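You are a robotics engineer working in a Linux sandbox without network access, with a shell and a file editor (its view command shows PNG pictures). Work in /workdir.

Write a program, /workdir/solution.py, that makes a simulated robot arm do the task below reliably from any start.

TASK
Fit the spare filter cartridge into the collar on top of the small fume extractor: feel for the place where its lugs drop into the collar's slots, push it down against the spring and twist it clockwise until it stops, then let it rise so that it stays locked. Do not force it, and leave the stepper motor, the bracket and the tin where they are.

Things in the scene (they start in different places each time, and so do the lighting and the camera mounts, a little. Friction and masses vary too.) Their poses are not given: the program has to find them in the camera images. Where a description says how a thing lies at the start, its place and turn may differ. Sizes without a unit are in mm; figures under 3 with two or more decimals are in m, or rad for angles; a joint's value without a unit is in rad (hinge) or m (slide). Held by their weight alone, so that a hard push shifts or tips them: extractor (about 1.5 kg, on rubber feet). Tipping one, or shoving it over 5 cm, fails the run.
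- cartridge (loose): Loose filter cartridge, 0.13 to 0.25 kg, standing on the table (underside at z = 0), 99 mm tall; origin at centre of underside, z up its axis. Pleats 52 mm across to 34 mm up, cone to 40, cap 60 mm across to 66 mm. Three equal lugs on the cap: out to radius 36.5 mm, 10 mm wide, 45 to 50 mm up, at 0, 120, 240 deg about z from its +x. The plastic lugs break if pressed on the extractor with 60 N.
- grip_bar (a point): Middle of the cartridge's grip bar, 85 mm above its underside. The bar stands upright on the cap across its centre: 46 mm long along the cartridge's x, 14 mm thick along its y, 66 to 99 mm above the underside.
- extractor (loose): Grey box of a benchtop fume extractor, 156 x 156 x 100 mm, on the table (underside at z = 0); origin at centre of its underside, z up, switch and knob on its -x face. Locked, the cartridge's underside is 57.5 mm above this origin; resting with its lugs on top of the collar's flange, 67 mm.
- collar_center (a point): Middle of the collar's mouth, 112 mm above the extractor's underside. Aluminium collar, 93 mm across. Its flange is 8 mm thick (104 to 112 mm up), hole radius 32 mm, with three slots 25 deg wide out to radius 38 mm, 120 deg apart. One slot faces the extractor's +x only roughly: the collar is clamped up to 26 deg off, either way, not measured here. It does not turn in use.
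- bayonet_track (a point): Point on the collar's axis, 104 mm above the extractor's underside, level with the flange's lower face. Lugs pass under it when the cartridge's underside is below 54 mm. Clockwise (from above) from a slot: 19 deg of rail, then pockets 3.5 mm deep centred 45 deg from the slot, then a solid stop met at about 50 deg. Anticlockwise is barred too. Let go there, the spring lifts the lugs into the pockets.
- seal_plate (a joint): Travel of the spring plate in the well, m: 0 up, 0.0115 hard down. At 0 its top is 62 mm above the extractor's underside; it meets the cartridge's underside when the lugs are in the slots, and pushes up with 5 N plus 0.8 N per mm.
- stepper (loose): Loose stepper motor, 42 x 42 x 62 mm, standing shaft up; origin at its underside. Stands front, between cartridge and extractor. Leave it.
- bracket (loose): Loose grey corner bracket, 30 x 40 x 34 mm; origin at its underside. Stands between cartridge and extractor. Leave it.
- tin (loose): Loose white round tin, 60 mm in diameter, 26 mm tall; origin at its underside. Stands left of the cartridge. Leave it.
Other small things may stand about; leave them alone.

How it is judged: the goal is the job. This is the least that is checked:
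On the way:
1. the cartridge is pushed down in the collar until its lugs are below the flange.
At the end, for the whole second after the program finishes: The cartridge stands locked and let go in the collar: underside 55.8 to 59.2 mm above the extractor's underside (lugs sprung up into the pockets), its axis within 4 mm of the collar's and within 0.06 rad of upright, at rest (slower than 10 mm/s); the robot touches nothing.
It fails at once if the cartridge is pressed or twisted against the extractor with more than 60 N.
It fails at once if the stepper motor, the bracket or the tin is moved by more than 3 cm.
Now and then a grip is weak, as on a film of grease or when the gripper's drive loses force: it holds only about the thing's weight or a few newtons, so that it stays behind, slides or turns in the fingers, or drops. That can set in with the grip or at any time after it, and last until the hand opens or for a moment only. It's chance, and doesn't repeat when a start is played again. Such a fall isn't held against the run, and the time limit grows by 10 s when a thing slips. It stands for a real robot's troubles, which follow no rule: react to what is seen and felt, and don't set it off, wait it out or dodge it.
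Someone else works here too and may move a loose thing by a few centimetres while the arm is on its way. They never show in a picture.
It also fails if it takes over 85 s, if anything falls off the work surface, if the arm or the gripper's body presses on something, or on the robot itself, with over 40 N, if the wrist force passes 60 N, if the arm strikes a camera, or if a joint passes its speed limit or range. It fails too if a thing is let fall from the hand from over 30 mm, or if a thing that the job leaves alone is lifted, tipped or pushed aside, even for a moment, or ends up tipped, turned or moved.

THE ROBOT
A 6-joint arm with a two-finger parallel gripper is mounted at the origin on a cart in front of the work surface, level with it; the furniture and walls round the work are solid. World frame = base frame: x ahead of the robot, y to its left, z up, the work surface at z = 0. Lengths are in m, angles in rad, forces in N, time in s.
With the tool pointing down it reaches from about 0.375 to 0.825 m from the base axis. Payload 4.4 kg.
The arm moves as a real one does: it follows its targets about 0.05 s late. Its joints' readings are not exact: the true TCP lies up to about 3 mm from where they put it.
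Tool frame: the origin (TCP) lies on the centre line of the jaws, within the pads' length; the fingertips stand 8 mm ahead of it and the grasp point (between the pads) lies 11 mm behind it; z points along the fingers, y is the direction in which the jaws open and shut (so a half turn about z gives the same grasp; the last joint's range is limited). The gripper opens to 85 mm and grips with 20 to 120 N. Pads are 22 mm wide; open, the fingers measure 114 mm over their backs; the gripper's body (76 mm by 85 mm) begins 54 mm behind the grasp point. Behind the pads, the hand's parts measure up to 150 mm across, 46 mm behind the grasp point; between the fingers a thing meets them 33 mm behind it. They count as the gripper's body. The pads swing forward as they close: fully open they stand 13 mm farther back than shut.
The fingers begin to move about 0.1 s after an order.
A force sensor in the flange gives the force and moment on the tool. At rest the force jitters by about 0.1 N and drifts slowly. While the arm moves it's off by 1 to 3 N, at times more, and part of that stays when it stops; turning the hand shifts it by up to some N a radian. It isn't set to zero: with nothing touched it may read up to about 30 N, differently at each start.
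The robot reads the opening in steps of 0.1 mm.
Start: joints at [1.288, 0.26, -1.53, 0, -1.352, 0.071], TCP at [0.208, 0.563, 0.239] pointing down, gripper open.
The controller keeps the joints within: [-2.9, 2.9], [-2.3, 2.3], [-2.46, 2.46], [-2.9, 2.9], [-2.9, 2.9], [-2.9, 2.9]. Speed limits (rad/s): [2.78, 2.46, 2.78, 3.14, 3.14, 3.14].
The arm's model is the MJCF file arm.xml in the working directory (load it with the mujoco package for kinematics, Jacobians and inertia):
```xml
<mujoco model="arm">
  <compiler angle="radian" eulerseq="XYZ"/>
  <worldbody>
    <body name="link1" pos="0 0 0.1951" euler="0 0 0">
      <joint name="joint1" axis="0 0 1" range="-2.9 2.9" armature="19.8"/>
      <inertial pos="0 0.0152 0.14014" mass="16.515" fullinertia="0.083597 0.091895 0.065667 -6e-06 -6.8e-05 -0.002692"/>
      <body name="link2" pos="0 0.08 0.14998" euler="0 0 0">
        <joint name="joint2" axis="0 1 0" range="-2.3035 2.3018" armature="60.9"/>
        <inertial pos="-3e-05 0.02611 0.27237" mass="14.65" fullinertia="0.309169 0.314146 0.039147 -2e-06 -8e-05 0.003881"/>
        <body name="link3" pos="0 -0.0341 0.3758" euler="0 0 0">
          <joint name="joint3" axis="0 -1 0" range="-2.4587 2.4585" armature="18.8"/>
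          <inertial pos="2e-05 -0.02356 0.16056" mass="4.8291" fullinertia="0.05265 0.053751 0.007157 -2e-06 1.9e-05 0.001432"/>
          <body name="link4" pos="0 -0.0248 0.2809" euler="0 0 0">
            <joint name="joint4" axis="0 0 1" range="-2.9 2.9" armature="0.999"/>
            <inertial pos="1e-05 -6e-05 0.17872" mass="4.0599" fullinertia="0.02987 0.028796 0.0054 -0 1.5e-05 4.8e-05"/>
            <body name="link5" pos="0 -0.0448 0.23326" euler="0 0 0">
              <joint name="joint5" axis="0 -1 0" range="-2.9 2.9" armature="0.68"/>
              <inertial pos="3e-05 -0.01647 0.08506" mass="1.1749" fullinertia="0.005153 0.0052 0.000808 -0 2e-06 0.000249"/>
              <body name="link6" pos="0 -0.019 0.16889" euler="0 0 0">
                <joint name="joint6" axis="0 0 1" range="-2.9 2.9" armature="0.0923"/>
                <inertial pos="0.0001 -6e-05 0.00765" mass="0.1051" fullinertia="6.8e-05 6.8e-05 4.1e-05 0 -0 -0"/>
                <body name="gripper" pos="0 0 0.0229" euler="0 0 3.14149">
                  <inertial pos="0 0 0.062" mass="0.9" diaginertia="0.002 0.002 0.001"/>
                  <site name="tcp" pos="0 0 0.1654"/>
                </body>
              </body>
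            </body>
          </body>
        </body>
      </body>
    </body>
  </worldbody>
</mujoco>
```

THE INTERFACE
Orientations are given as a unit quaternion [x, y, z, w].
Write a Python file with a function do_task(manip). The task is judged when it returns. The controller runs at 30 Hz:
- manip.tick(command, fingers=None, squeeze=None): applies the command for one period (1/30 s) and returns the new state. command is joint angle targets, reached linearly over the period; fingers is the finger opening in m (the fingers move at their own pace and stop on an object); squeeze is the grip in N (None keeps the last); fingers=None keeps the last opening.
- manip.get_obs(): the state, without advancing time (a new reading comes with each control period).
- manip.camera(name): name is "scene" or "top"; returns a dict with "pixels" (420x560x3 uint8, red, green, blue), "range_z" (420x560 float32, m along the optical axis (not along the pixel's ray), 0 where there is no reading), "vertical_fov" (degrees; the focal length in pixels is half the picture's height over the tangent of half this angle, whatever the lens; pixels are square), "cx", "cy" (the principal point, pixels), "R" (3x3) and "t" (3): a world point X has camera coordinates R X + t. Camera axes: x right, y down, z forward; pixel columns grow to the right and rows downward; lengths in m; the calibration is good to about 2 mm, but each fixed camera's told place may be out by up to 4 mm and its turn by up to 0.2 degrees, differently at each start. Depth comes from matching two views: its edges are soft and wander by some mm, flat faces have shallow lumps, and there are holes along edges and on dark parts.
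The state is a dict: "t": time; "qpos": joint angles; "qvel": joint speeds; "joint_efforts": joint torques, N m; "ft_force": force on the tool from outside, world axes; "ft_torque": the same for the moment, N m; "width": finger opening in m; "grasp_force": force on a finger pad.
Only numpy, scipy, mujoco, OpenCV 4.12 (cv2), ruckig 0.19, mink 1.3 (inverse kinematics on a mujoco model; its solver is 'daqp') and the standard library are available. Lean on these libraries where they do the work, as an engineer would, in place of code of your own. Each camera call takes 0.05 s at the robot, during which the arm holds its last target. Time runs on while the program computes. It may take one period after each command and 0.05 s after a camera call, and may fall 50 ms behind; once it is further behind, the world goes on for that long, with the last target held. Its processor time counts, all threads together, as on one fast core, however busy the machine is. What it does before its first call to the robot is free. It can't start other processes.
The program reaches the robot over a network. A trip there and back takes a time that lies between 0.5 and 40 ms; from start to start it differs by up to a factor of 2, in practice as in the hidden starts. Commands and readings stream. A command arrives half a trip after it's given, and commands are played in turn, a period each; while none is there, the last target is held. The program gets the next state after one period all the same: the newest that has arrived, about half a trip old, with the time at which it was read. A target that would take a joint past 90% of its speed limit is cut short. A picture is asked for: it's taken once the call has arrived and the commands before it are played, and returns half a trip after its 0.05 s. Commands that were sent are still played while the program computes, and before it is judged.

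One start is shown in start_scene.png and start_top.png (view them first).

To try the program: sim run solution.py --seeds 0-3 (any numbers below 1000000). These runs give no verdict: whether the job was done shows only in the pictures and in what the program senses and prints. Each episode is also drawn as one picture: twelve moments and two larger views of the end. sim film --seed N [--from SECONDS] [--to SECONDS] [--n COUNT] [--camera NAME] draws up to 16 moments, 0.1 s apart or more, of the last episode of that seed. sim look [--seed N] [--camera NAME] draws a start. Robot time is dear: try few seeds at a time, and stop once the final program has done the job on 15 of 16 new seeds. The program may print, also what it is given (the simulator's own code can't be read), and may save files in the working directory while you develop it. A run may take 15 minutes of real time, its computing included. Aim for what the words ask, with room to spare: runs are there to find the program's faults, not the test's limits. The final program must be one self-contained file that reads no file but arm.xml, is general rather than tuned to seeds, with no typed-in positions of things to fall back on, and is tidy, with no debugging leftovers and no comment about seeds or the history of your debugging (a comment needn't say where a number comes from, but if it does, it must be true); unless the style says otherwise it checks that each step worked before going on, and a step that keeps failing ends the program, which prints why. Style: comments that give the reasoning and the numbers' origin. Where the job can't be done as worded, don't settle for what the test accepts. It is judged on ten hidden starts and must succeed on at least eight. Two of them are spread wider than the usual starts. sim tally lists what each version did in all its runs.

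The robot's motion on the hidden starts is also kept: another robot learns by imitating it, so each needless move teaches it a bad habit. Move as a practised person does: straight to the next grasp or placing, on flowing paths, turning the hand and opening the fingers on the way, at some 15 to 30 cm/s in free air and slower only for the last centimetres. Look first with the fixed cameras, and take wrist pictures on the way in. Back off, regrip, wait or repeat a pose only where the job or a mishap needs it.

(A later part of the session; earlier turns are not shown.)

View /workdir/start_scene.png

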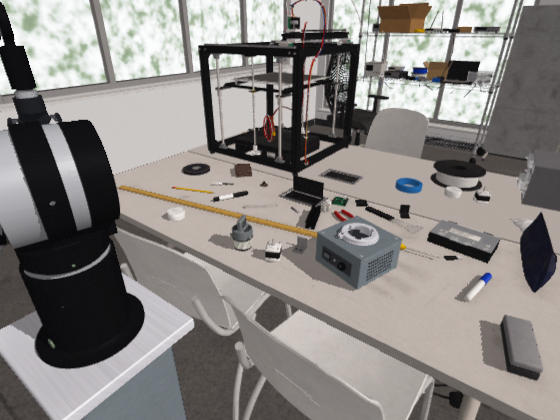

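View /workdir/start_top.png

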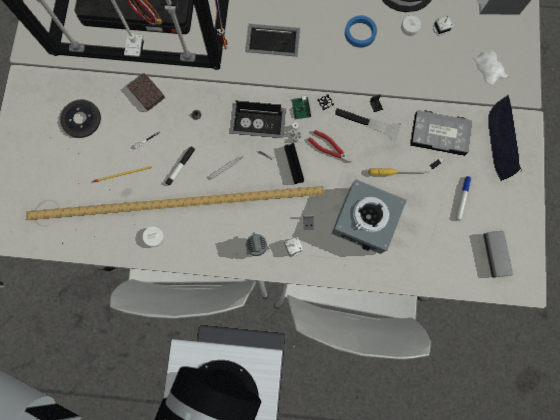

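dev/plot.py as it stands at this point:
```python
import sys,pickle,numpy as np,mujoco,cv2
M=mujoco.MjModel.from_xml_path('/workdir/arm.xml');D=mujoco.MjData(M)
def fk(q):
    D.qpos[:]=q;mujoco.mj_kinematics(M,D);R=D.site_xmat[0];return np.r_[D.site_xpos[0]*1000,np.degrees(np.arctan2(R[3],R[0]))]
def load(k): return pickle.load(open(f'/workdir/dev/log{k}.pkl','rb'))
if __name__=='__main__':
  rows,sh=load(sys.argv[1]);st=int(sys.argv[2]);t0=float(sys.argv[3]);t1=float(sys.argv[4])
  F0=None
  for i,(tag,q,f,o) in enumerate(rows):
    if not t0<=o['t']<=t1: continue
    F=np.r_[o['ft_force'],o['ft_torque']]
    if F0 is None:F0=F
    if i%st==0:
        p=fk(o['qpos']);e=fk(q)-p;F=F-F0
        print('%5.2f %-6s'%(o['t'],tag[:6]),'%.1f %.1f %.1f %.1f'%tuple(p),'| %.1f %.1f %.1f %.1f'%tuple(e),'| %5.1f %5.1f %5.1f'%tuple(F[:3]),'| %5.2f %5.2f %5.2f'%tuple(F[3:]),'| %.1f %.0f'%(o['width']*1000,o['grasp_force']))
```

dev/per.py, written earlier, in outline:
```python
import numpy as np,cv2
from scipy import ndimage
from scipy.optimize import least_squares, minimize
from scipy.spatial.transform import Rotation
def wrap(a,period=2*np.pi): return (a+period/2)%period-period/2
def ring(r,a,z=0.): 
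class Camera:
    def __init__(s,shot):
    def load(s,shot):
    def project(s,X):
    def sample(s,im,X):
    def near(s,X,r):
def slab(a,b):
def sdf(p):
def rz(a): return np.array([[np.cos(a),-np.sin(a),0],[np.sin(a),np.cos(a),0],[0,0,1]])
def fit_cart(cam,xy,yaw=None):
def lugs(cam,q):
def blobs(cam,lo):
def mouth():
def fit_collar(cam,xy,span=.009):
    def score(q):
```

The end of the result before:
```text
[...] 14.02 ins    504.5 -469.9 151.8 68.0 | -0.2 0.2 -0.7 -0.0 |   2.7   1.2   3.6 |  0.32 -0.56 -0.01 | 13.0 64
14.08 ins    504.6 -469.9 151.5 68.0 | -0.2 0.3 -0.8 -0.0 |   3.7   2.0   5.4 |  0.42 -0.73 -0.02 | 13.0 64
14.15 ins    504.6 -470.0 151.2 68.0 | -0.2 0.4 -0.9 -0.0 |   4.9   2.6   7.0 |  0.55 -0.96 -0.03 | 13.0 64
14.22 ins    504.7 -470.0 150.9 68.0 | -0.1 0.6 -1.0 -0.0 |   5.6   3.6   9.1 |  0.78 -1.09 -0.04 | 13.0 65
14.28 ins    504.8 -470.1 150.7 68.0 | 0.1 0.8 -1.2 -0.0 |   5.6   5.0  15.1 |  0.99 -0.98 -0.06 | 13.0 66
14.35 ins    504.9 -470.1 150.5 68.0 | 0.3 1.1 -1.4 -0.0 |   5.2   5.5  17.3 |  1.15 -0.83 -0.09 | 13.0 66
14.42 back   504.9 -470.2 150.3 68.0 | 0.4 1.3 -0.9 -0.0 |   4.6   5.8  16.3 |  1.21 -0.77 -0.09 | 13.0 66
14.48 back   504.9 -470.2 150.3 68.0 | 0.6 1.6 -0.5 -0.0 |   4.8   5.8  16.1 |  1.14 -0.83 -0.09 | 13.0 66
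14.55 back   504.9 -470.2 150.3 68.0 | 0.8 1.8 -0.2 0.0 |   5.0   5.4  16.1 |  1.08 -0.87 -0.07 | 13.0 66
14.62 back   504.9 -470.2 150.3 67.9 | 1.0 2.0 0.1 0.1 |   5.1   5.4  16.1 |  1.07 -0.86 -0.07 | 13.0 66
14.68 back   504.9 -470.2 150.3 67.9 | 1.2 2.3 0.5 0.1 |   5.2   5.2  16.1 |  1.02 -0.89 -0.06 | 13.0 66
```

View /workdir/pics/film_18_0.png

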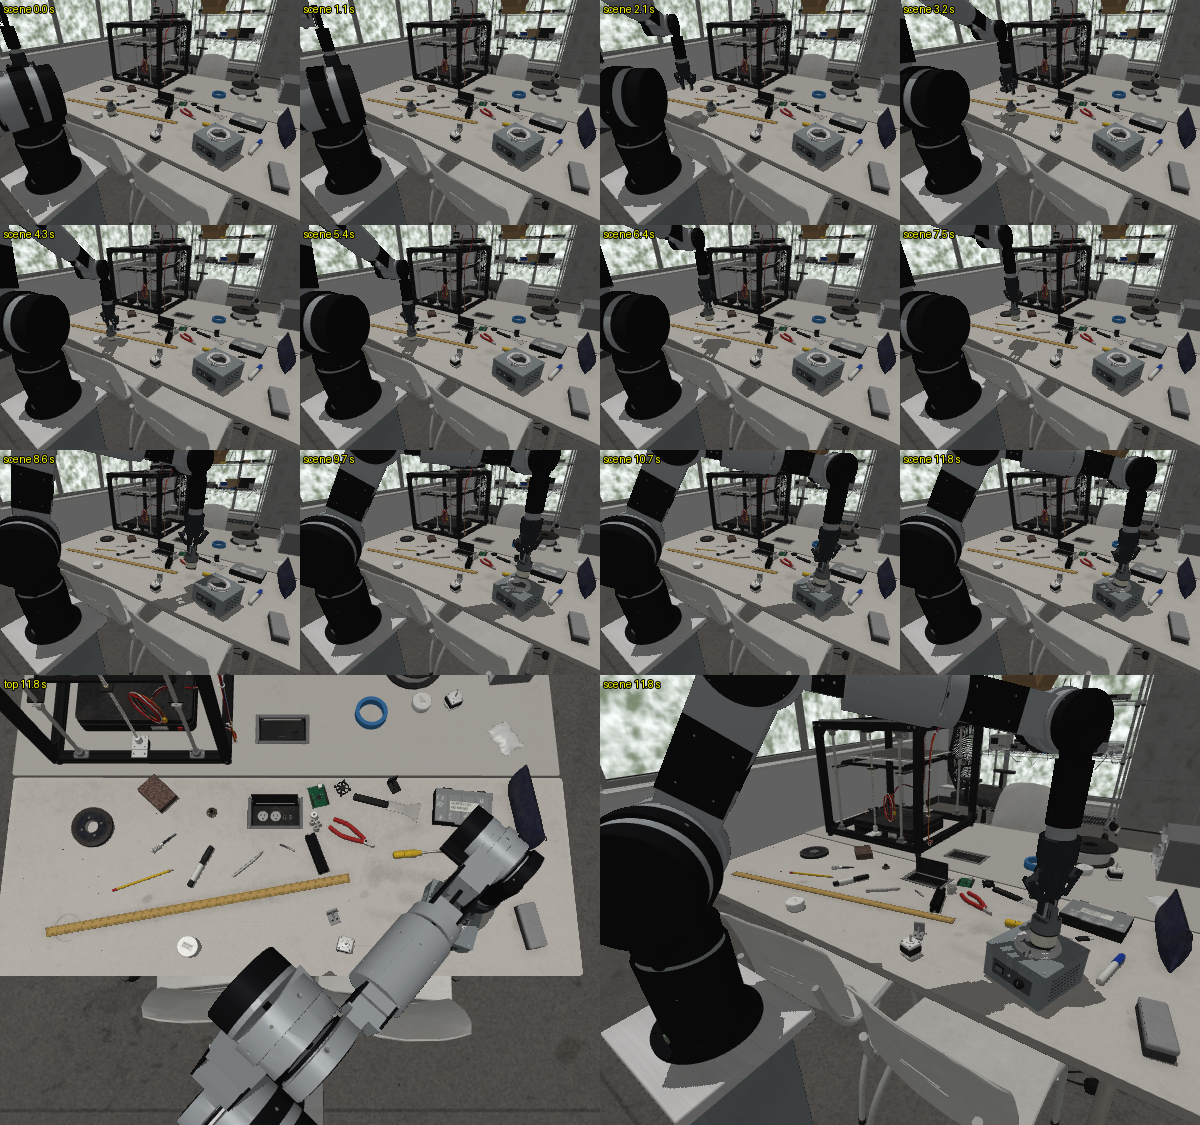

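```bash
cd /workdir; cat > dev/s.py <<'E'
import sys;sys.path.insert(0,'dev')
from plot import *
from per import *
np.set_printoptions(precision=2,suppress=True,linewidth=200)
ims=[]
U=np.array([1000,1000,1/DEG])
for k in('94041','105043'):
    rows,sh=load(k)
    S=Camera(sh[1][3]);row=[]
    for n,tag,o,c in sh[2:]:
        if n!='scene':continue
        S.load(c);p=fk(o['qpos'])
        u,v=S.project(np.r_[p[:2]/1000,.1 if tag=='app' else .16]).astype(int)
        z=cv2.applyColorMap(np.clip(np.nan_to_num(S.pts[...,2])/.25*255,0,255).astype('u1'),cv2.COLORMAP_TURBO)
        row.append(np.hstack([cv2.resize(x[v-45:v+45,u-27:u+27],None,fx=6,fy=6,interpolation=cv2.INTER_NEAREST) for x in(c['pixels'][...,::-1],z)]))
        if tag!='app':
            z0=p[2]/1000-.079
            P=S.near(np.r_[p[:2]/1000,z0+.04],.07)-[0,0,z0];P=P[(np.hypot(*(P[:,:2]-p[:2]/1000).T)<.045)&(P[:,2]>.008)&(P[:,2]<.06)]
            f=least_squares(lambda q:sdf((P-[q[0],q[1],0])@rz(p[3]*DEG)),p[:2]/1000,loss='soft_l1',f_scale=.002)
            cs,sc=fit_collar(S,p[:2]/1000)
            print(k,tag,p,f.x*1000-p[:2],cs*U-np.r_[p[:2],0],sc)
    ims.append(np.hstack(row))
cv2.imwrite('dev/a.png',np.vstack(ims))
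rows,sh=load('105043')
t=np.array([r[3]['t'] for r in rows]);qc=np.array([r[1] for r in rows]);q=np.array([r[3]['qpos'] for r in rows]);qv=np.array([r[3]['qvel'] for r in rows]);ef=np.array([r[3]['joint_efforts'] for r in rows])
M.opt.gravity[:]=[0,0,-9.81]
G=[]
for a,b in zip(q,qv):
    D.qpos[:]=a;D.qvel[:]=0;mujoco.mj_forward(M,D);G.append(D.qfrc_bias.copy())
G=np.array(G)
for i in list(range(92,150,1))+list(range(318,400,2)): print('%.2f'%t[i],(qc-q)[i]*1000,qv[i,:3]*1000,(ef-G)[i])
E
python dev/s.py
```

View /workdir/dev/a.png

```text
94041 carry [ 502.91 -514.16  233.96   57.02] [ -4.85 -10.42] [  0.4  -2.  -17. ] 0.40714708
94041 low [ 501.69 -514.1   197.12   56.97] [ -4.48 -10.93] [ 2.4 -1.4 -1. ] 0.3139226
105043 carry [ 504.18 -469.65  235.11   68.  ] [-4.24 -2.09] [-0.4 -2.   9. ] 0.56821316
105043 low [ 503.   -468.69  196.37   68.  ] [-4.44 -3.11] [ 1.4 -2.4  9. ] 0.46931675
3.24 [-0.64 -0.    1.25 -0.07  0.06  0.03] [-0.33 -0.29  1.5 ] [-16.94  12.64  27.25  -0.56   6.49  -0.71]
3.42 [-0.64  0.03  0.49 -0.07  0.07  0.03] [-0.41  0.51  4.96] [-19.53  12.49  26.27  -0.63   6.48  -0.71]
3.46 [-0.64  0.23  0.22 -0.08  0.41  0.03] [ 0.33 -0.39  3.78] [-20.03  12.84  26.02  -0.65   6.49  -0.7 ]
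3.49 [-0.64  0.73 -0.25 -0.07  1.2   0.04] [-0.17 -0.07  2.06] [-20.53  15.22  25.33  -0.65   6.6   -0.69]
3.52 [-0.65  1.64 -0.96 -0.08  2.45  0.03] [-0.21  0.23 -0.03] [-21.04  21.28  23.69  -0.66   6.76  -0.7 ]
3.56 [-0.64  3.03 -1.99 -0.07  4.06  0.03] [ 0.71 -0.23  0.05] [-21.54  32.1   19.76  -0.69   6.92  -0.69]
3.59 [-0.64  4.95 -3.41 -0.07  5.89  0.03] [ 0.28  1.39 -0.45] [-22.04  47.25  13.54  -0.7    7.06  -0.69]
3.62 [-0.65  7.22 -5.22 -0.07  7.82  0.03] [-0.25 13.3   1.  ] [-22.54  61.08   4.79  -0.71   7.13  -0.69]
3.66 [-0.65  9.57 -7.39 -0.07  9.79  0.03] [ 0.12 31.06 -0.01] [-23.05  73.16  -6.7   -0.74   7.21  -0.69]
3.69 [-0.65 11.83 -9.89 -0.07 11.73  0.03] [-0.04 54.53 -0.21] [-23.54  82.58 -21.02  -0.74   7.27  -0.68]
3.73 [ -0.64  13.81 -12.66  -0.07  13.54   0.03] [ 0.1  81.4  -2.99] [-24.06  88.82 -37.29  -0.75   7.3   -0.68]
3.76 [ -0.65  15.38 -15.15  -0.06  15.14   0.04] [  0.01 109.82 -31.91] [-24.56  91.99 -47.64  -0.77   7.16  -0.68]
3.79 [ -0.65  16.48 -16.69  -0.07  16.52   0.03] [ -0.36 138.34 -67.7 ] [-25.06  91.87 -51.89  -0.78   7.1   -0.68]
3.83 [ -0.64  17.08 -17.07  -0.06  17.67   0.03] [  -0.68  163.77 -103.84] [-25.57  88.7  -50.94  -0.79   7.09  -0.69]
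3.86 [ -0.65  17.14 -16.34  -0.07  18.57   0.04] [  -0.41  186.93 -133.68] [-26.08  82.79 -46.3   -0.8    7.11  -0.68]
3.89 [ -0.62  16.72 -14.74  -0.07  19.16   0.03] [  -3.96  206.92 -153.34] [-24.86  74.68 -39.71  -0.83   7.1   -0.68]
3.92 [ -0.43  15.84 -12.62  -0.07  19.41   0.03] [  -7.6   221.23 -159.38] [-22.18  64.97 -32.71  -0.84   7.09  -0.67]
3.96 [ -0.15  14.59 -10.29  -0.07  19.31   0.03] [  -7.97  229.9  -154.08] [-20.55  54.22 -26.43  -0.86   7.06  -0.68]
3.99 [ 0.09 13.02 -8.05 -0.08 18.84  0.03] [  -7.    232.13 -142.81] [-19.67  43.04 -21.67  -0.85   7.02  -0.67]
4.03 [ 0.28 11.22 -6.11 -0.07 18.03  0.03] [  -4.95  228.7  -124.08] [-19.35  31.95 -18.61  -0.88   6.93  -0.67]
4.06 [ 0.41  9.28 -4.55 -0.08 16.92  0.04] [  -2.57  219.96 -105.13] [-19.31  21.43 -17.2   -0.9    6.83  -0.67]
4.09 [ 0.47  7.26 -3.38 -0.07 15.5   0.03] [ -0.64 206.33 -84.23] [-19.45  11.82 -17.11  -0.91   6.73  -0.68]
4.12 [ 0.48  5.21 -2.57 -0.07 13.84  0.03] [ -0.92 187.37 -67.58] [-19.55   3.39 -17.9   -0.92   6.62  -0.66]
4.16 [ 0.48  3.24 -2.02 -0.07 11.99  0.03] [  0.16 164.87 -51.34] [-19.17  -3.66 -19.12  -0.93   6.51  -0.66]
4.19 [ 0.49  1.37 -1.64 -0.08 10.03  0.03] [ -0.01 139.76 -38.69] [-18.79  -9.17 -20.4   -0.95   6.4   -0.66]
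4.22 [ 0.49 -0.32 -1.36 -0.07  8.02  0.03] [  0.04 112.53 -29.99] [-18.42 -12.99 -21.52  -0.96   6.31  -0.66]
4.26 [ 0.49 -1.76 -1.1  -0.06  6.04  0.04] [  0.63  84.56 -22.41] [-18.02 -14.99 -22.32  -0.97   6.23  -0.66]
4.29 [ 0.49 -2.9  -0.87 -0.07  4.17  0.03] [ -0.02  56.54 -17.16] [-17.66 -15.02 -22.82  -0.98   6.19  -0.65]
4.33 [ 0.49 -3.65 -0.63 -0.07  2.52  0.04] [ -0.56  29.87 -12.01] [-17.26 -12.94 -23.13  -1.01   6.17  -0.65]
4.36 [ 0.48 -3.95 -0.41 -0.07  1.19  0.03] [-0.15  4.85 -6.41] [-16.88  -8.58 -23.35  -1.03   6.17  -0.66]
4.39 [ 0.48 -3.89 -0.3  -0.07  0.28  0.03] [-0.1   1.02 -3.29] [-16.51 -12.84 -23.91  -1.04   6.2   -0.65]
4.42 [ 0.49 -3.91 -0.28 -0.06 -0.13  0.03] [0.74 0.31 0.52] [-16.14 -20.76 -24.25  -1.04   6.29  -0.65]
4.46 [ 0.48 -3.91 -0.28 -0.06 -0.21  0.03] [-0.5  -0.42  0.52] [-15.76 -27.08 -24.19  -1.06   6.4   -0.65]
4.49 [ 0.48 -3.91 -0.28 -0.06 -0.2   0.03] [-0.06 -0.39 -0.13] [-15.38 -32.14 -24.27  -1.07   6.37  -0.64]
4.53 [ 0.48 -3.9  -0.28 -0.07 -0.21  0.03] [0.18 0.27 0.08] [-14.99 -36.63 -24.42  -1.08   6.35  -0.65]
4.56 [ 0.49 -3.91 -0.28 -0.07 -0.21  0.04] [ 0.47 -0.03 -0.2 ] [-14.62 -40.92 -24.57  -1.1    6.31  -0.64]
4.59 [ 0.48 -3.89 -0.28 -0.07 -0.2   0.02] [ 0.44 -3.72 -0.5 ] [-14.25 -43.26 -24.77  -1.11   6.28  -0.64]
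4.62 [ 0.49 -3.7  -0.27 -0.07 -0.2   0.02] [-0.06 -7.52 -0.28] [-13.88 -43.02 -24.94  -1.12   6.23  -0.64]
4.66 [ 0.48 -3.39 -0.28 -0.06 -0.21  0.04] [  0.05 -12.15   0.27] [-13.49 -41.69 -25.11  -1.14   6.2   -0.64]
4.69 [ 0.49 -2.94 -0.28 -0.07 -0.2   0.03] [  0.38 -14.67   0.51] [-13.11 -39.62 -25.3   -1.16   6.15  -0.64]
4.72 [ 0.49 -2.42 -0.28 -0.07 -0.21  0.03] [  0.71 -16.8    0.38] [-12.73 -37.18 -25.48  -1.16   6.11  -0.64]
4.76 [ 0.48 -1.86 -0.28 -0.07 -0.21  0.03] [ -0.33 -17.06  -0.42] [-12.37 -34.71 -25.66  -1.18   6.09  -0.63]
4.79 [ 0.48 -1.31 -0.28 -0.07 -0.21  0.02] [ -0.   -15.57  -0.81] [-11.98 -32.5  -25.85  -1.18   6.04  -0.63]
4.83 [ 0.48 -0.8  -0.28 -0.07 -0.21  0.03] [ -0.32 -13.85  -0.32] [-11.61 -30.72 -26.03  -1.21   6.01  -0.63]
4.86 [ 0.48 -0.36 -0.28 -0.06 -0.2   0.03] [ -0.11 -11.54   0.32] [-11.23 -29.47 -26.2   -1.23   5.97  -0.62]
4.89 [ 0.49 -0.02 -0.28 -0.07 -0.2   0.03] [-0.23 -9.14 -0.2 ] [-10.84 -28.85 -26.39  -1.22   5.93  -0.63]
4.92 [ 0.49  0.22 -0.27 -0.07 -0.18  0.03] [-0.64 -5.13  2.23] [-10.47 -28.84 -26.55  -1.24   5.89  -0.63]
4.96 [ 0.48  0.35 -0.25 -0.05 -0.31  0.03] [ 1.67 -1.43  1.09] [-10.09 -29.63 -26.75  -1.25   5.77  -0.62]
4.99 [ 0.48  0.39 -0.27 -0.07 -0.25  0.03] [ 0.8  -0.19 -0.58] [ -9.71 -30.92 -26.91  -1.26   5.74  -0.62]
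5.03 [ 0.49  0.38 -0.26 -0.07 -0.25  0.03] [-0.45 -0.36  0.44] [ -9.35 -31.06 -27.09  -1.25   5.68  -0.61]
5.06 [ 0.48  0.38 -0.27 -0.08 -0.26  0.04] [ 0.08  0.17 -0.69] [ -8.96 -31.06 -27.27  -1.25   5.63  -0.62]
5.09 [ 0.47  0.38 -0.27 -0.07 -0.26  0.03] [-0.58 -0.3  -0.02] [ -8.57 -31.07 -27.44  -1.26   5.58  -0.62]
5.12 [ 0.48  0.38 -0.27 -0.07 -0.26  0.04] [ 0.5  -0.12  0.08] [ -8.21 -31.07 -27.61  -1.26   5.54  -0.61]
5.16 [ 0.48  0.38 -0.27 -0.07 -0.27  0.04] [ 0.26  0.14 -0.77] [ -7.82 -31.06 -27.79  -1.26   5.49  -0.6 ]
5.19 [ 0.48  0.38 -0.27 -0.07 -0.26  0.04] [-0.52 -0.14  0.09] [ -7.45 -31.07 -27.97  -1.25   5.44  -0.61]
5.22 [ 0.48  0.39 -0.26 -0.07 -0.25  0.03] [ 0.29 -0.04 -0.43] [ -7.07 -31.07 -28.14  -1.26   5.39  -0.6 ]
5.26 [ 0.48  0.39 -0.27 -0.07 -0.27  0.03] [ 0.39 -0.16 -0.04] [ -6.7  -31.08 -28.31  -1.26   5.34  -0.62]
5.29 [ 0.48  0.39 -0.27 -0.07 -0.26  0.03] [0.3  0.63 0.1 ] [ -6.32 -31.06 -28.48  -1.25   5.29  -0.61]
11.15 [ 0.01  3.18 -4.87 -0.08  3.05  0.08] [ -0.12  -0.41 -52.57] [-13.53   5.02 -28.52  -2.96   6.55  -0.49]
11.22 [ 0.    4.29 -3.27 -0.08  3.05  0.08] [  0.24   0.3  -47.61] [-13.53  19.46 -24.62  -2.98   6.59  -0.48]
11.28 [ 0.    5.43 -2.21 -0.08  3.04  0.08] [  0.15  -0.45 -36.62] [-13.51  36.34 -23.59  -3.03   6.6   -0.48]
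11.35 [ 0.    6.43 -1.89 -0.08  3.02  0.08] [ -0.4    7.99 -27.58] [-13.51  49.89 -24.87  -3.05   6.57  -0.47]
11.42 [ 0.01  6.53 -2.01 -0.08  2.99  0.08] [ -0.12  24.41 -22.17] [-13.49  51.92 -26.74  -3.09   6.57  -0.45]
11.48 [ 0.01  5.61 -2.2  -0.08  2.98  0.08] [  0.46  37.14 -24.02] [-13.48  46.77 -27.69  -3.11   6.56  -0.46]
11.55 [ 0.    4.06 -2.19 -0.09  2.97  0.08] [  0.3   42.33 -26.37] [-13.47  38.74 -27.47  -3.16   6.56  -0.43]
11.62 [ 0.01  2.44 -2.01 -0.08  2.97  0.08] [  0.41  40.25 -29.59] [-13.44  31.69 -26.66  -3.19   6.58  -0.44]
11.68 [ 0.01  1.19 -1.78 -0.08  2.97  0.08] [ -0.56  32.43 -27.69] [-13.44  27.92 -25.96  -3.22   6.58  -0.42]
11.75 [ 0.01  0.55 -1.64 -0.08  2.97  0.08] [ -0.08  23.73 -25.54] [-13.44  27.86 -25.74  -3.25   6.57  -0.42]
11.82 [ 0.01  0.51 -1.61 -0.08  2.96  0.08] [  0.49  15.67 -24.44] [-13.43  30.51 -25.98  -3.29   6.57  -0.41]
11.88 [ 0.    0.85 -1.66 -0.08  2.95  0.07] [ -0.49  12.65 -23.07] [-13.42  34.22 -26.36  -3.32   6.56  -0.41]
11.95 [ 0.01  1.3  -1.71 -0.08  2.95  0.08] [ -0.    12.23 -24.21] [-13.39  37.44 -26.67  -3.35   6.56  -0.38]
12.02 [ 0.01  1.67 -1.73 -0.08  2.94  0.09] [  0.02  14.82 -23.39] [-13.39  39.26 -26.78  -3.39   6.56  -0.39]
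12.08 [ 0.01  1.84 -1.72 -0.08  2.94  0.08] [ -0.11  18.53 -23.23] [-13.38  39.47 -26.73  -3.42   6.56  -0.37]
12.15 [ 0.01  1.8  -1.67 -0.08  2.94  0.08] [ -0.4   21.03 -24.82] [-13.36  38.55 -26.59  -3.44   6.56  -0.37]
12.22 [ 0.01  1.64 -1.62 -0.09  2.94  0.07] [  0.61  22.89 -23.97] [-13.35  37.14 -26.46  -3.48   6.57  -0.35]
12.28 [ 0.01  0.94 -0.99 -0.08  1.84  0.07] [  0.2   22.91 -22.93] [-13.34  35.9  -26.38  -3.52   6.56  -0.36]
12.35 [ 0.   -0.12  0.02 -0.08  0.58  0.08] [ -0.38  17.27 -14.7 ] [-13.33  26.95 -22.33  -3.54   6.28  -0.34]
12.42 [ 0.01 -0.6   0.26 -0.08  0.7   0.08] [-0.34  6.5  -4.42] [-13.32  26.69 -23.04  -3.57   6.57  -0.32]
12.48 [ 0.01 -0.48 -0.04 -0.08  0.68  0.08] [ 0.24 -0.24  0.15] [-13.3   30.13 -24.87  -3.62   6.5   -0.32]
12.55 [ 0.   -0.16 -0.42 -0.08  0.67  0.09] [ 0.13 -0.12 -0.28] [-13.29  31.27 -26.46  -3.65   6.5   -0.32]
12.62 [ 0.01  0.16 -0.79 -0.08  0.68  0.08] [-0.54  0.02  0.81] [-13.27  33.1  -28.51  -3.68   6.5   -0.3 ]
12.68 [ 0.01  0.48 -1.13 -0.08  0.7   0.08] [ 0.21  0.23 -0.93] [-13.27  35.62 -31.05  -3.72   6.49  -0.3 ]
12.75 [ 0.01  0.81 -1.34 -0.08  0.68  0.08] [  0.18   1.07 -10.88] [-13.25  38.82 -30.65  -3.74   6.45  -0.29]
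12.82 [ 0.    1.11 -0.72 -0.07  0.69  0.08] [  0.45  -0.24 -17.31] [-13.24  42.71 -26.6   -3.78   6.49  -0.28]
12.88 [ 0.01  1.3  -0.06 -0.09  0.71  0.07] [ -0.05   6.23 -13.  ] [-13.23  42.45 -24.46  -3.81   6.52  -0.27]
12.95 [ 0.01  1.03  0.2  -0.08  0.71  0.08] [ 0.3  10.55 -5.35] [-13.23  38.91 -24.39  -3.85   6.52  -0.26]
13.02 [ 0.    0.56  0.08 -0.08  0.7   0.08] [-0.13 12.06 -1.78] [-13.22  35.44 -25.3   -3.88   6.51  -0.25]
13.08 [ 0.01  0.13 -0.16 -0.08  0.7   0.09] [ 0.11  9.97 -1.53] [-13.2   33.22 -26.11  -3.91   6.5   -0.25]
13.15 [ 0.01 -0.12 -0.34 -0.08  0.7   0.08] [ 0.02  6.84 -4.43] [-13.18  32.62 -26.4   -3.95   6.51  -0.23]
13.22 [ 0.01 -0.15 -0.39 -0.08  0.7   0.08] [-0.86  3.88 -5.34] [-13.17  33.32 -26.29  -3.97   6.5   -0.23]
13.28 [ 0.01 -0.01 -0.38 -0.08  0.7   0.08] [ 0.32  1.83 -5.55] [-13.17  34.65 -26.05  -4.     6.5   -0.21]
13.35 [ 0.    0.2  -0.35 -0.08  0.7   0.09] [-0.11  1.91 -6.07] [-13.15  35.96 -25.93  -4.05   6.51  -0.21]
13.42 [ 0.01  0.38 -0.34 -0.08  0.7   0.08] [ 0.51  2.34 -5.51] [-13.13  36.8  -25.93  -4.06   6.51  -0.21]
13.48 [ 0.01  0.5  -0.35 -0.08  0.7   0.08] [ 0.36  4.49 -4.83] [-13.13  37.04 -26.01  -4.1    6.5   -0.19]
13.55 [ 0.    0.51 -0.36 -0.08  0.71  0.09] [ 0.34  5.83 -5.01] [-13.11  36.77 -26.05  -4.15   6.5   -0.17]
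13.62 [ 0.01  0.46 -0.37 -0.08  0.7   0.08] [ 0.03  7.06 -5.65] [-13.1   36.25 -26.05  -4.17   6.51  -0.17]
13.68 [ 0.01  0.39 -0.37 -0.08  0.7   0.07] [-0.26  6.38 -5.78] [-13.1   35.74 -26.02  -4.2    6.5   -0.17]
13.75 [-0.    0.32 -0.35 -0.09  0.69  0.08] [-0.27  5.99 -4.88] [-13.07  35.4  -26.01  -4.22   6.47  -0.15]
13.82 [ 0.    0.29 -0.39 -0.1   0.6   0.08] [-0.35  5.54 -5.33] [-13.07  35.51 -26.29  -4.27   6.33  -0.15]
```

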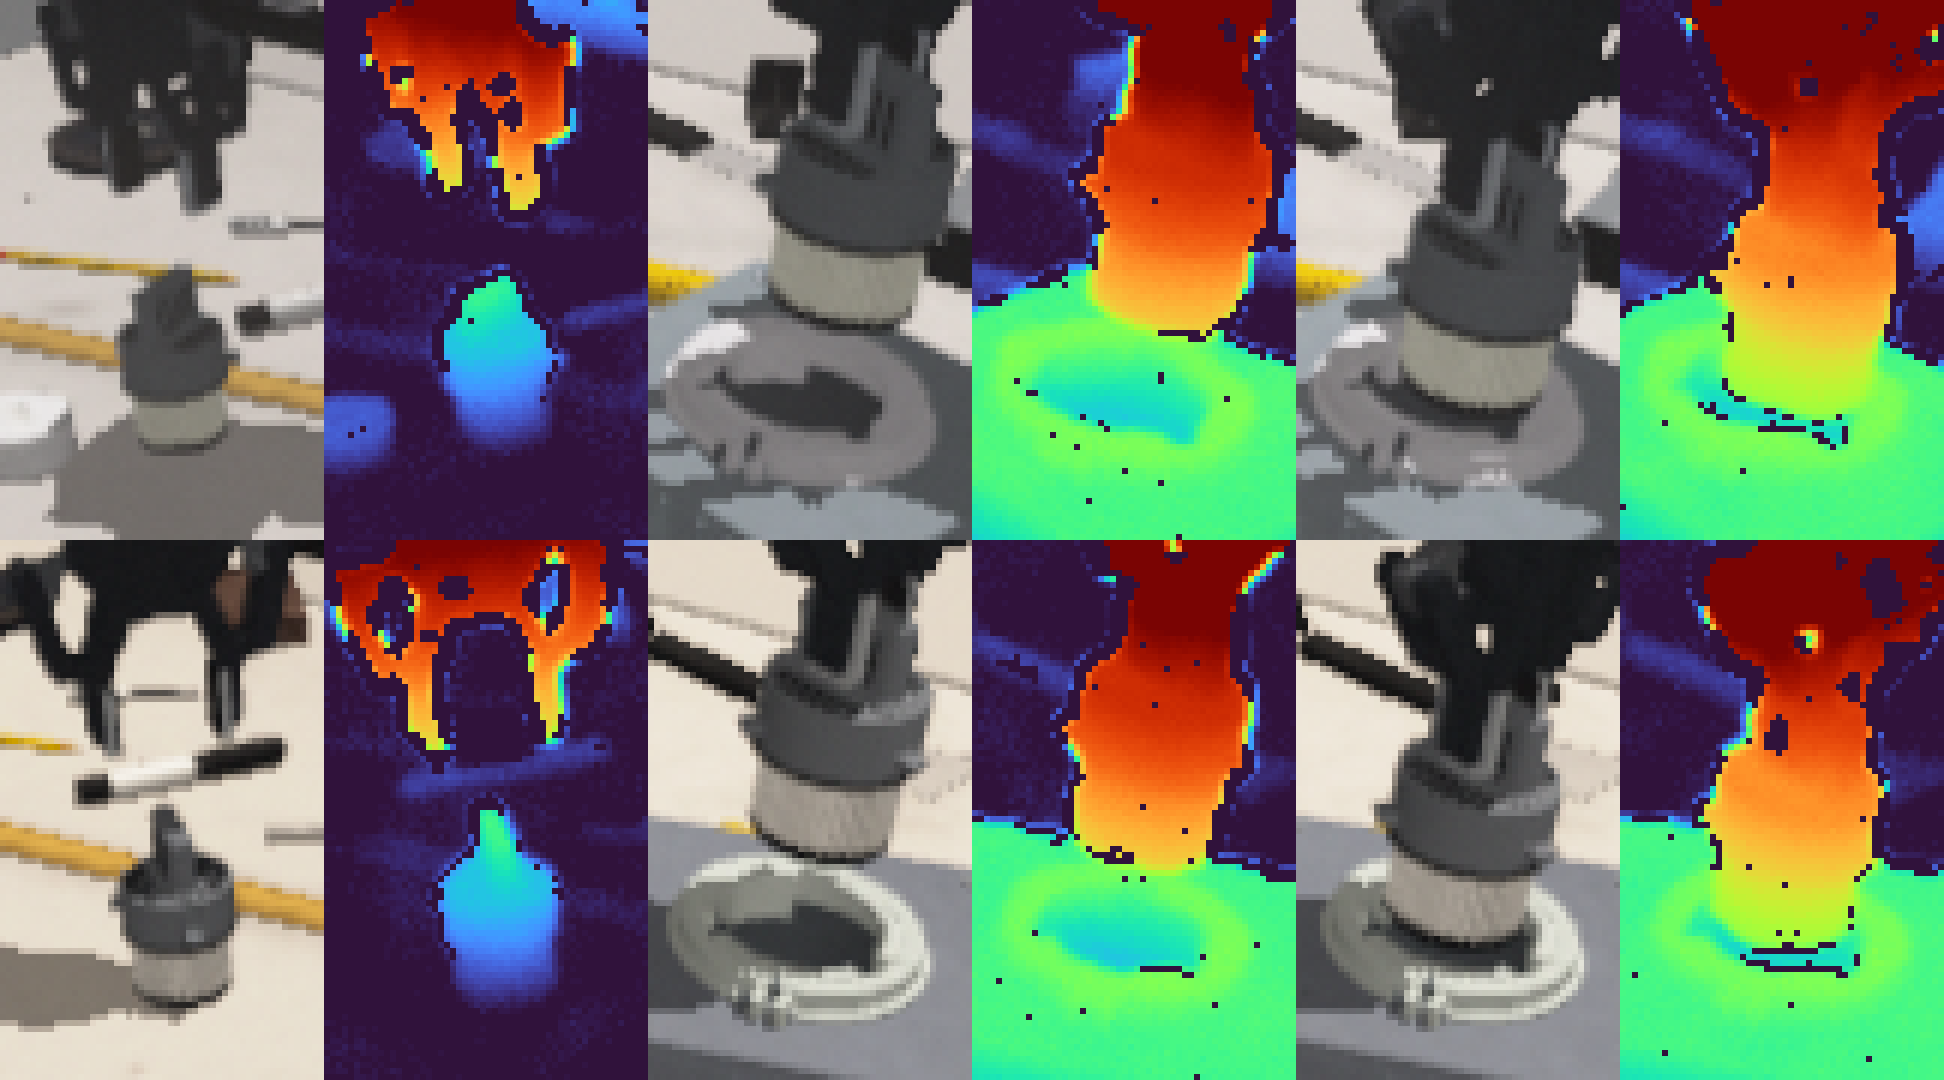

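```bash
cd /workdir; cat > dev/id.py <<'E'
import sys;sys.path.insert(0,'dev')
from plot import *
from scipy.signal import lfilter
np.set_printoptions(precision=2,suppress=True,linewidth=200)
for key in('105043','94041'):
  rows,sh=load(key)
  t=np.array([r[3]['t'] for r in rows]);qc=np.array([r[1] for r in rows]);q=np.array([r[3]['qpos'] for r in rows]);qv=np.array([r[3]['qvel'] for r in rows]);ef=np.array([r[3]['joint_efforts'] for r in rows])
  G=[];MM=[]
  for a,b in zip(q,qv):
    D.qpos[:]=a;D.qvel[:]=0;mujoco.mj_forward(M,D);G.append(D.qfrc_bias.copy());m=np.zeros((6,6));mujoco.mj_fullM(M,m,D.qM) if hasattr(D,'qM') else mujoco.mj_fullM(M,D,m);MM.append(m)
  G=np.array(G);MM=np.array(MM);print(np.diag(MM[200]),np.unique(np.diff(t).round(3),return_counts=True))
  from scipy.interpolate import CubicHermiteSpline
  tt=np.arange(t[0],t[-1],.002);Q=CubicHermiteSpline(t,q,qv)(tt)
  sel=(t>3.6)&(t<9.4)
  for j in range(6):
    best=[]
    for d in np.arange(0,.09,.004):
      for T in(.001,.01,.02,.03,.04,.05):
        r=np.interp(tt-d,t,qc[:,j]);a=np.exp(-.002/T);r=lfilter([1-a],[1,-a],r-r[0])+r[0]
        e=r-Q[:,j];I=np.cumsum(e)*.002;rv=np.gradient(r,.002)
        X=np.c_[np.interp(t,tt,e),np.interp(t,tt,I),np.interp(t,tt,rv),-qv[:,j],np.ones(len(t)),t][sel];y=(ef-G)[sel,j]
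        c=np.linalg.lstsq(X,y,rcond=None)[0];best.append((np.std(X@c-y),d,T,c))
    b=min(best,key=lambda x:x[0]);print(j,'rms %.2f d %.3f T %.3f'%b[:3],b[3])
    acc=np.gradient(qv,t,axis=0);fr=(ef-G-np.einsum('nij,nj->ni',MM,acc))[:,j];m=abs(qv[:,j])>.006
    print('    fric',np.linalg.lstsq(np.c_[np.sign(qv[m,j]),qv[m,j],np.ones(m.sum())],fr[m],rcond=None)[0] if m.sum()>5 else None)
E
OMP_NUM_THREADS=1 python dev/id.py
```

```text
Traceback (most recent call last):
  File "/workdir/dev/id.py", line 10, in <module>
    D.qpos[:]=a;D.qvel[:]=0;mujoco.mj_forward(M,D);G.append(D.qfrc_bias.copy());m=np.zeros((6,6));mujoco.mj_fullM(M,m,D.qM) if hasattr(D,'qM') else mujoco.mj_fullM(M,D,m);MM.append(m)
                                                                                                  ~~~~~~~~~~~~~~~^^^^^^^^^^
TypeError: mj_fullM(): incompatible function arguments. The following argument types are supported:
    1. (m: mujoco._structs.MjModel, d: mujoco._structs.MjData, dst: typing.Annotated[numpy.typing.NDArray[numpy.float64], "[m, n]", "flags.writeable", "flags.c_contiguous"]) -> None

Invoked with: <mujoco._structs.MjModel object at 0x7fb138954170>, array([[0., 0., 0., 0., 0., 0.],
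       [0., 0., 0., 0., 0., 0.],
       [0., 0., 0., 0., 0., 0.],
       [0., 0., 0., 0., 0., 0.],
       [0., 0., 0., 0., 0., 0.],
       [0., 0., 0., 0., 0., 0.]]), array([22.55, 65.52, -0.46, 20.6 , -1.73,  0.01,  1.09, -0.07,  0.08,  0.2 ,  0.76, -0.  ,  0.12,  0.01,  0.01,  0.09, -0.  ,  0.  , -0.  , -0.  , -0.  ])
```

```bash
cd /workdir; sed -i "s/mujoco.mj_fullM(M,m,D.qM) if hasattr(D,'qM') else //" dev/id.py; OMP_NUM_THREADS=1 python dev/id.py
```

```text
[21.51 64.58 20.61  1.09  0.76  0.09] (array([0.03, 0.11, 0.18]), array([421,   1,   2]))
0 rms 2.85 d 0.020 T 0.050 [ 7400.94 15583.99   248.91   313.46    37.33     0.46]
    fric [ 10.33  14.51 -10.33]
1 rms 10.09 d 0.040 T 0.040 [ 5962.58 24409.84   634.07   659.83  -327.44   -20.91]
    fric [34.49 37.64  0.07]
2 rms 6.50 d 0.028 T 0.050 [3760.77 6552.87  262.99  243.54  -82.66   -1.8 ]
    fric [26.49 30.52  0.28]
3 rms 0.07 d 0.020 T 0.050 [     5903.99     -2941.14 -57990814.7         20.94         0.4         -0.43]
    fric None
4 rms 0.57 d 0.020 T 0.050 [1539.42 2638.03   17.76   20.74    0.24   -0.1 ]
    fric [6.13 3.39 0.22]
5 rms 0.02 d 0.020 T 0.050 [250.74 296.35   1.93   2.4   -0.13   0.03]
    fric [ 0.48  0.23 -0.18]
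[21.79 64.87 20.61  1.09  0.76  0.09] (array([0.03, 0.1 , 0.17, 0.17]), array([331,   1,   1,   1]))
0 rms 1.82 d 0.028 T 0.040 [ 7432.91 17237.58   407.42   437.59   -99.95     0.  ]
    fric [ 10.24  15.16 -10.24]
1 rms 18.01 d 0.028 T 0.050 [ 5889.67 15092.03  1263.85  1102.22  -165.38    -8.91]
    fric [35.45 35.93  0.3 ]
2 rms 8.95 d 0.020 T 0.050 [4190.65 4412.88  308.03  279.35  -64.43    2.12]
    fric [26.94 28.8   0.09]
3 rms 0.07 d 0.016 T 0.050 [     5166.22     -6209.38 -44712042.93         3.57         0.25        -0.67]
    fric None
4 rms 0.65 d 0.012 T 0.050 [1475.83 2582.81   18.54   21.18    5.28   -0.58]
    fric [ 6.58  1.52 -0.05]
5 rms 0.06 d 0.024 T 0.040 [469.53 868.89   0.31   0.23   0.99  -0.02]
    fric [ 0.71  0.15 -0.  ]
```

```bash
cd /workdir; python - <<'E'
s=open('dev/id.py').read()
s=s.replace("sel=(t>3.6)&(t<9.4)","sel=(t>3.6)&(t<9.4)|(t>.1)&(t<3.1)")
s=s.replace(",np.ones(len(t)),t][sel];y=(ef-G)[sel,j]","];y=(ef-G)[:,j];X=np.diff(X,axis=0)[sel[1:]];y=np.diff(y)[sel[1:]]")
s=s.replace("np.arange(0,.09,.004)","np.arange(-.02,.09,.004)").replace("range(6)","(0,1,2,4,5)")
s=s.replace("b=min(best","""
    if j==1 and key=='105043':
        _,d,T,c=min(best,key=lambda x:x[0]);r=np.interp(tt-d,t,qc[:,j]);a=np.exp(-.002/T);r=lfilter([1-a],[1,-a],r-r[0])+r[0];e=np.interp(t,tt,r-Q[:,j]);rv=np.interp(t,tt,np.gradient(r,.002))
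        I=(ef-G)[:,j]-c[0]*e-c[2]*rv+c[3]*qv[:,j];print(np.c_[t,e*1000,I][92:200:3].T)
    b=min(best""")
open('dev/id.py','w').write(s)
E
OMP_NUM_THREADS=1 python dev/id.py
```

```text
[21.51 64.58 20.61  1.09  0.76  0.09] (array([0.03, 0.11, 0.18]), array([421,   1,   2]))
0 rms 0.67 d 0.024 T 0.050 [ 5092.4  11509.14   316.12   331.63]
    fric [ 10.33  14.51 -10.33]
[[  3.24   3.49   3.59   3.69   3.79   3.89   3.99   4.09   4.19   4.29   4.39   4.49   4.59   4.69   4.79   4.89   4.99   5.09   5.19   5.29   5.39   5.49   5.59   5.69   5.79   5.89   5.99   6.09
    6.19   6.29   6.39   6.49   6.59   6.69   6.79   6.89]
 [ -0.04   0.12   1.88   5.21   6.32   4.01  -0.45  -4.76  -7.22  -7.19  -4.9   -4.04  -3.9   -2.94  -1.31  -0.02   0.39   0.38   0.38   0.39   0.38   0.17  -2.2   -5.73  -6.81  -4.26  -0.03   4.26
    7.52   9.27   9.54   7.47   4.9    4.36   3.89   2.35]
 [ 12.39  11.98  19.7   34.36  48.57  56.64  56.3   48.05  34.73  21.17   9.03  -8.3  -20.56 -27.37 -30.83 -32.56 -33.46 -33.59 -33.51 -33.24 -33.41 -32.67 -39.32 -53.86 -63.93 -54.54 -47.83 -44.38
  -44.39 -46.71 -38.64 -22.68  -5.08  11.6   22.21  27.89]]
1 rms 2.57 d 0.024 T 0.050 [6257.23 4381.75  470.04  418.92]
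    fric [34.49 37.64  0.07]
2 rms 1.61 d 0.020 T 0.050 [4397.63 5098.81  189.85  204.56]
    fric [26.49 30.52  0.28]
4 rms 0.14 d 0.024 T 0.050 [1361.17 4137.9    26.46   25.24]
    fric [6.13 3.39 0.22]
5 rms 0.02 d 0.032 T 0.040 [370.01 649.36   1.73   1.72]
    fric [ 0.48  0.23 -0.18]
[21.79 64.87 20.61  1.09  0.76  0.09] (array([0.03, 0.1 , 0.17, 0.17]), array([331,   1,   1,   1]))
0 rms 0.69 d 0.012 T 0.050 [5948.38 3188.53  296.58  308.02]
    fric [ 10.24  15.16 -10.24]
1 rms 2.77 d 0.020 T 0.050 [6873.92 5312.82  613.66  535.65]
    fric [35.45 35.93  0.3 ]
2 rms 1.73 d 0.016 T 0.050 [4569.78 5342.89  242.65  240.55]
    fric [26.94 28.8   0.09]
4 rms 0.14 d 0.016 T 0.050 [1357.2  4213.13   27.33   25.79]
    fric [ 6.58  1.52 -0.05]
5 rms 0.02 d 0.024 T 0.040 [ 378.75 1211.18    2.02    2.15]
    fric [ 0.71  0.15 -0.  ]
```

```bash
cd /workdir; cat > dev/id2.py <<'E'
import sys;sys.path.insert(0,'dev')
from plot import *
from scipy.signal import lfilter
from scipy.optimize import least_squares
from scipy.interpolate import CubicHermiteSpline
np.set_printoptions(precision=3,suppress=True,linewidth=200)
for key in('105043','94041'):
  rows,sh=load(key)
  t=np.array([r[3]['t'] for r in rows]);qc=np.array([r[1] for r in rows]);q=np.array([r[3]['qpos'] for r in rows]);qv=np.array([r[3]['qvel'] for r in rows]);ef=np.array([r[3]['joint_efforts'] for r in rows])
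  G=[]
  for a,b in zip(q,qv):
    D.qpos[:]=a;D.qvel[:]=0;mujoco.mj_forward(M,D);G.append(D.qfrc_bias.copy())
  G=np.array(G)
  h=.004;tt=np.arange(t[0],t[-1],h);Q=CubicHermiteSpline(t,q,qv)(tt)
  sel=(t>.1)&(t<9.4)
  for j,kp,kd,L in((0,6000,400,20),(1,8000,700,40),(2,5000,300,30),(4,1400,25,8),(5,400,2,1)):
    def res(p):
        kp,ki,kd,L,d,T,b=p
        r=np.interp(tt-d,t,qc[:,j]);a=np.exp(-h/T);r=lfilter([1-a],[1,-a],r-r[0])+r[0];e=r-Q[:,j]
        I=np.zeros(len(e));x=0
        for i,v in enumerate(e*ki*h): x=min(max(x+v,-L),L);I[i]=x
        return (np.interp(t,tt,kp*e+I+kd*np.gradient(r,h))-kd*qv[:,j]+b-(ef-G)[:,j])[sel]
    p0=[kp,4*kp,kd,L,.022,.05,0]
    f=least_squares(res,p0,x_scale=np.abs(p0)+[0,0,0,0,0,0,1],loss='soft_l1',f_scale=L/30);print(j,np.median(abs(f.fun)).round(2),np.std(f.fun).round(2),f.x)
E
OMP_NUM_THREADS=1 python dev/id2.py
```

```text
0 1.46 2.61 [  322.564 17339.995   316.782    17.778     0.005     0.       -0.748]
1 5.55 14.48 [ 1631.68  43729.362   673.588    30.479     0.027     0.       -5.306]
2 1.78 4.75 [  457.648 23038.333   156.493    25.644    -0.007     0.       -0.657]
4 0.07 0.32 [  19.347 6579.047    4.925    6.493   -0.03     0.      -0.004]
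5 0.01 0.02 [   1.414 1336.068    0.55     0.73    -0.053    0.       0.027]
0 1.48 2.34 [  229.55  17838.135   226.074    18.64     -0.029     0.        0.04 ]
1 6.29 15.78 [ 2018.949 32563.429   750.843    28.809     0.027     0.       -9.001]
2 1.98 5.25 [  360.792 23053.651   149.118    26.497    -0.035     0.       -0.709]
4 0.08 0.55 [  14.362 2815.008    2.186    6.412   -0.135    0.023   -0.005]
5 0.03 0.12 [ 122.369 1086.706    1.487    0.69     0.02     0.042    0.18 ]
/workdir/dev/id2.py:21: RuntimeWarning: overflow encountered in multiply
  for i,v in enumerate(e*ki*h): x=min(max(x+v,-L),L);I[i]=x
/workdir/dev/id2.py:22: RuntimeWarning: overflow encountered in multiply
  return (np.interp(t,tt,kp*e+I+kd*np.gradient(r,h))-kd*qv[:,j]+b-(ef-G)[:,j])[sel]
numpy/lib/_function_base_impl.py:1305: RuntimeWarning: invalid value encountered in subtract
  out[tuple(slice1)] = (f[tuple(slice4)] - f[tuple(slice2)]) / (2. * ax_dx)
numpy/lib/_function_base_impl.py:1305: RuntimeWarning: overflow encountered in divide
  out[tuple(slice1)] = (f[tuple(slice4)] - f[tuple(slice2)]) / (2. * ax_dx)
numpy/lib/_function_base_impl.py:1334: RuntimeWarning: invalid value encountered in scalar subtract
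  out[tuple(slice1)] = (f[tuple(slice2)] - f[tuple(slice3)]) / dx_n
scipy/optimize/_lsq/least_squares.py:235: RuntimeWarning: overflow encountered in square
  z = (f / f_scale) ** 2
/workdir/dev/id2.py:22: RuntimeWarning: overflow encountered in add
  return (np.interp(t,tt,kp*e+I+kd*np.gradient(r,h))-kd*qv[:,j]+b-(ef-G)[:,j])[sel]
```

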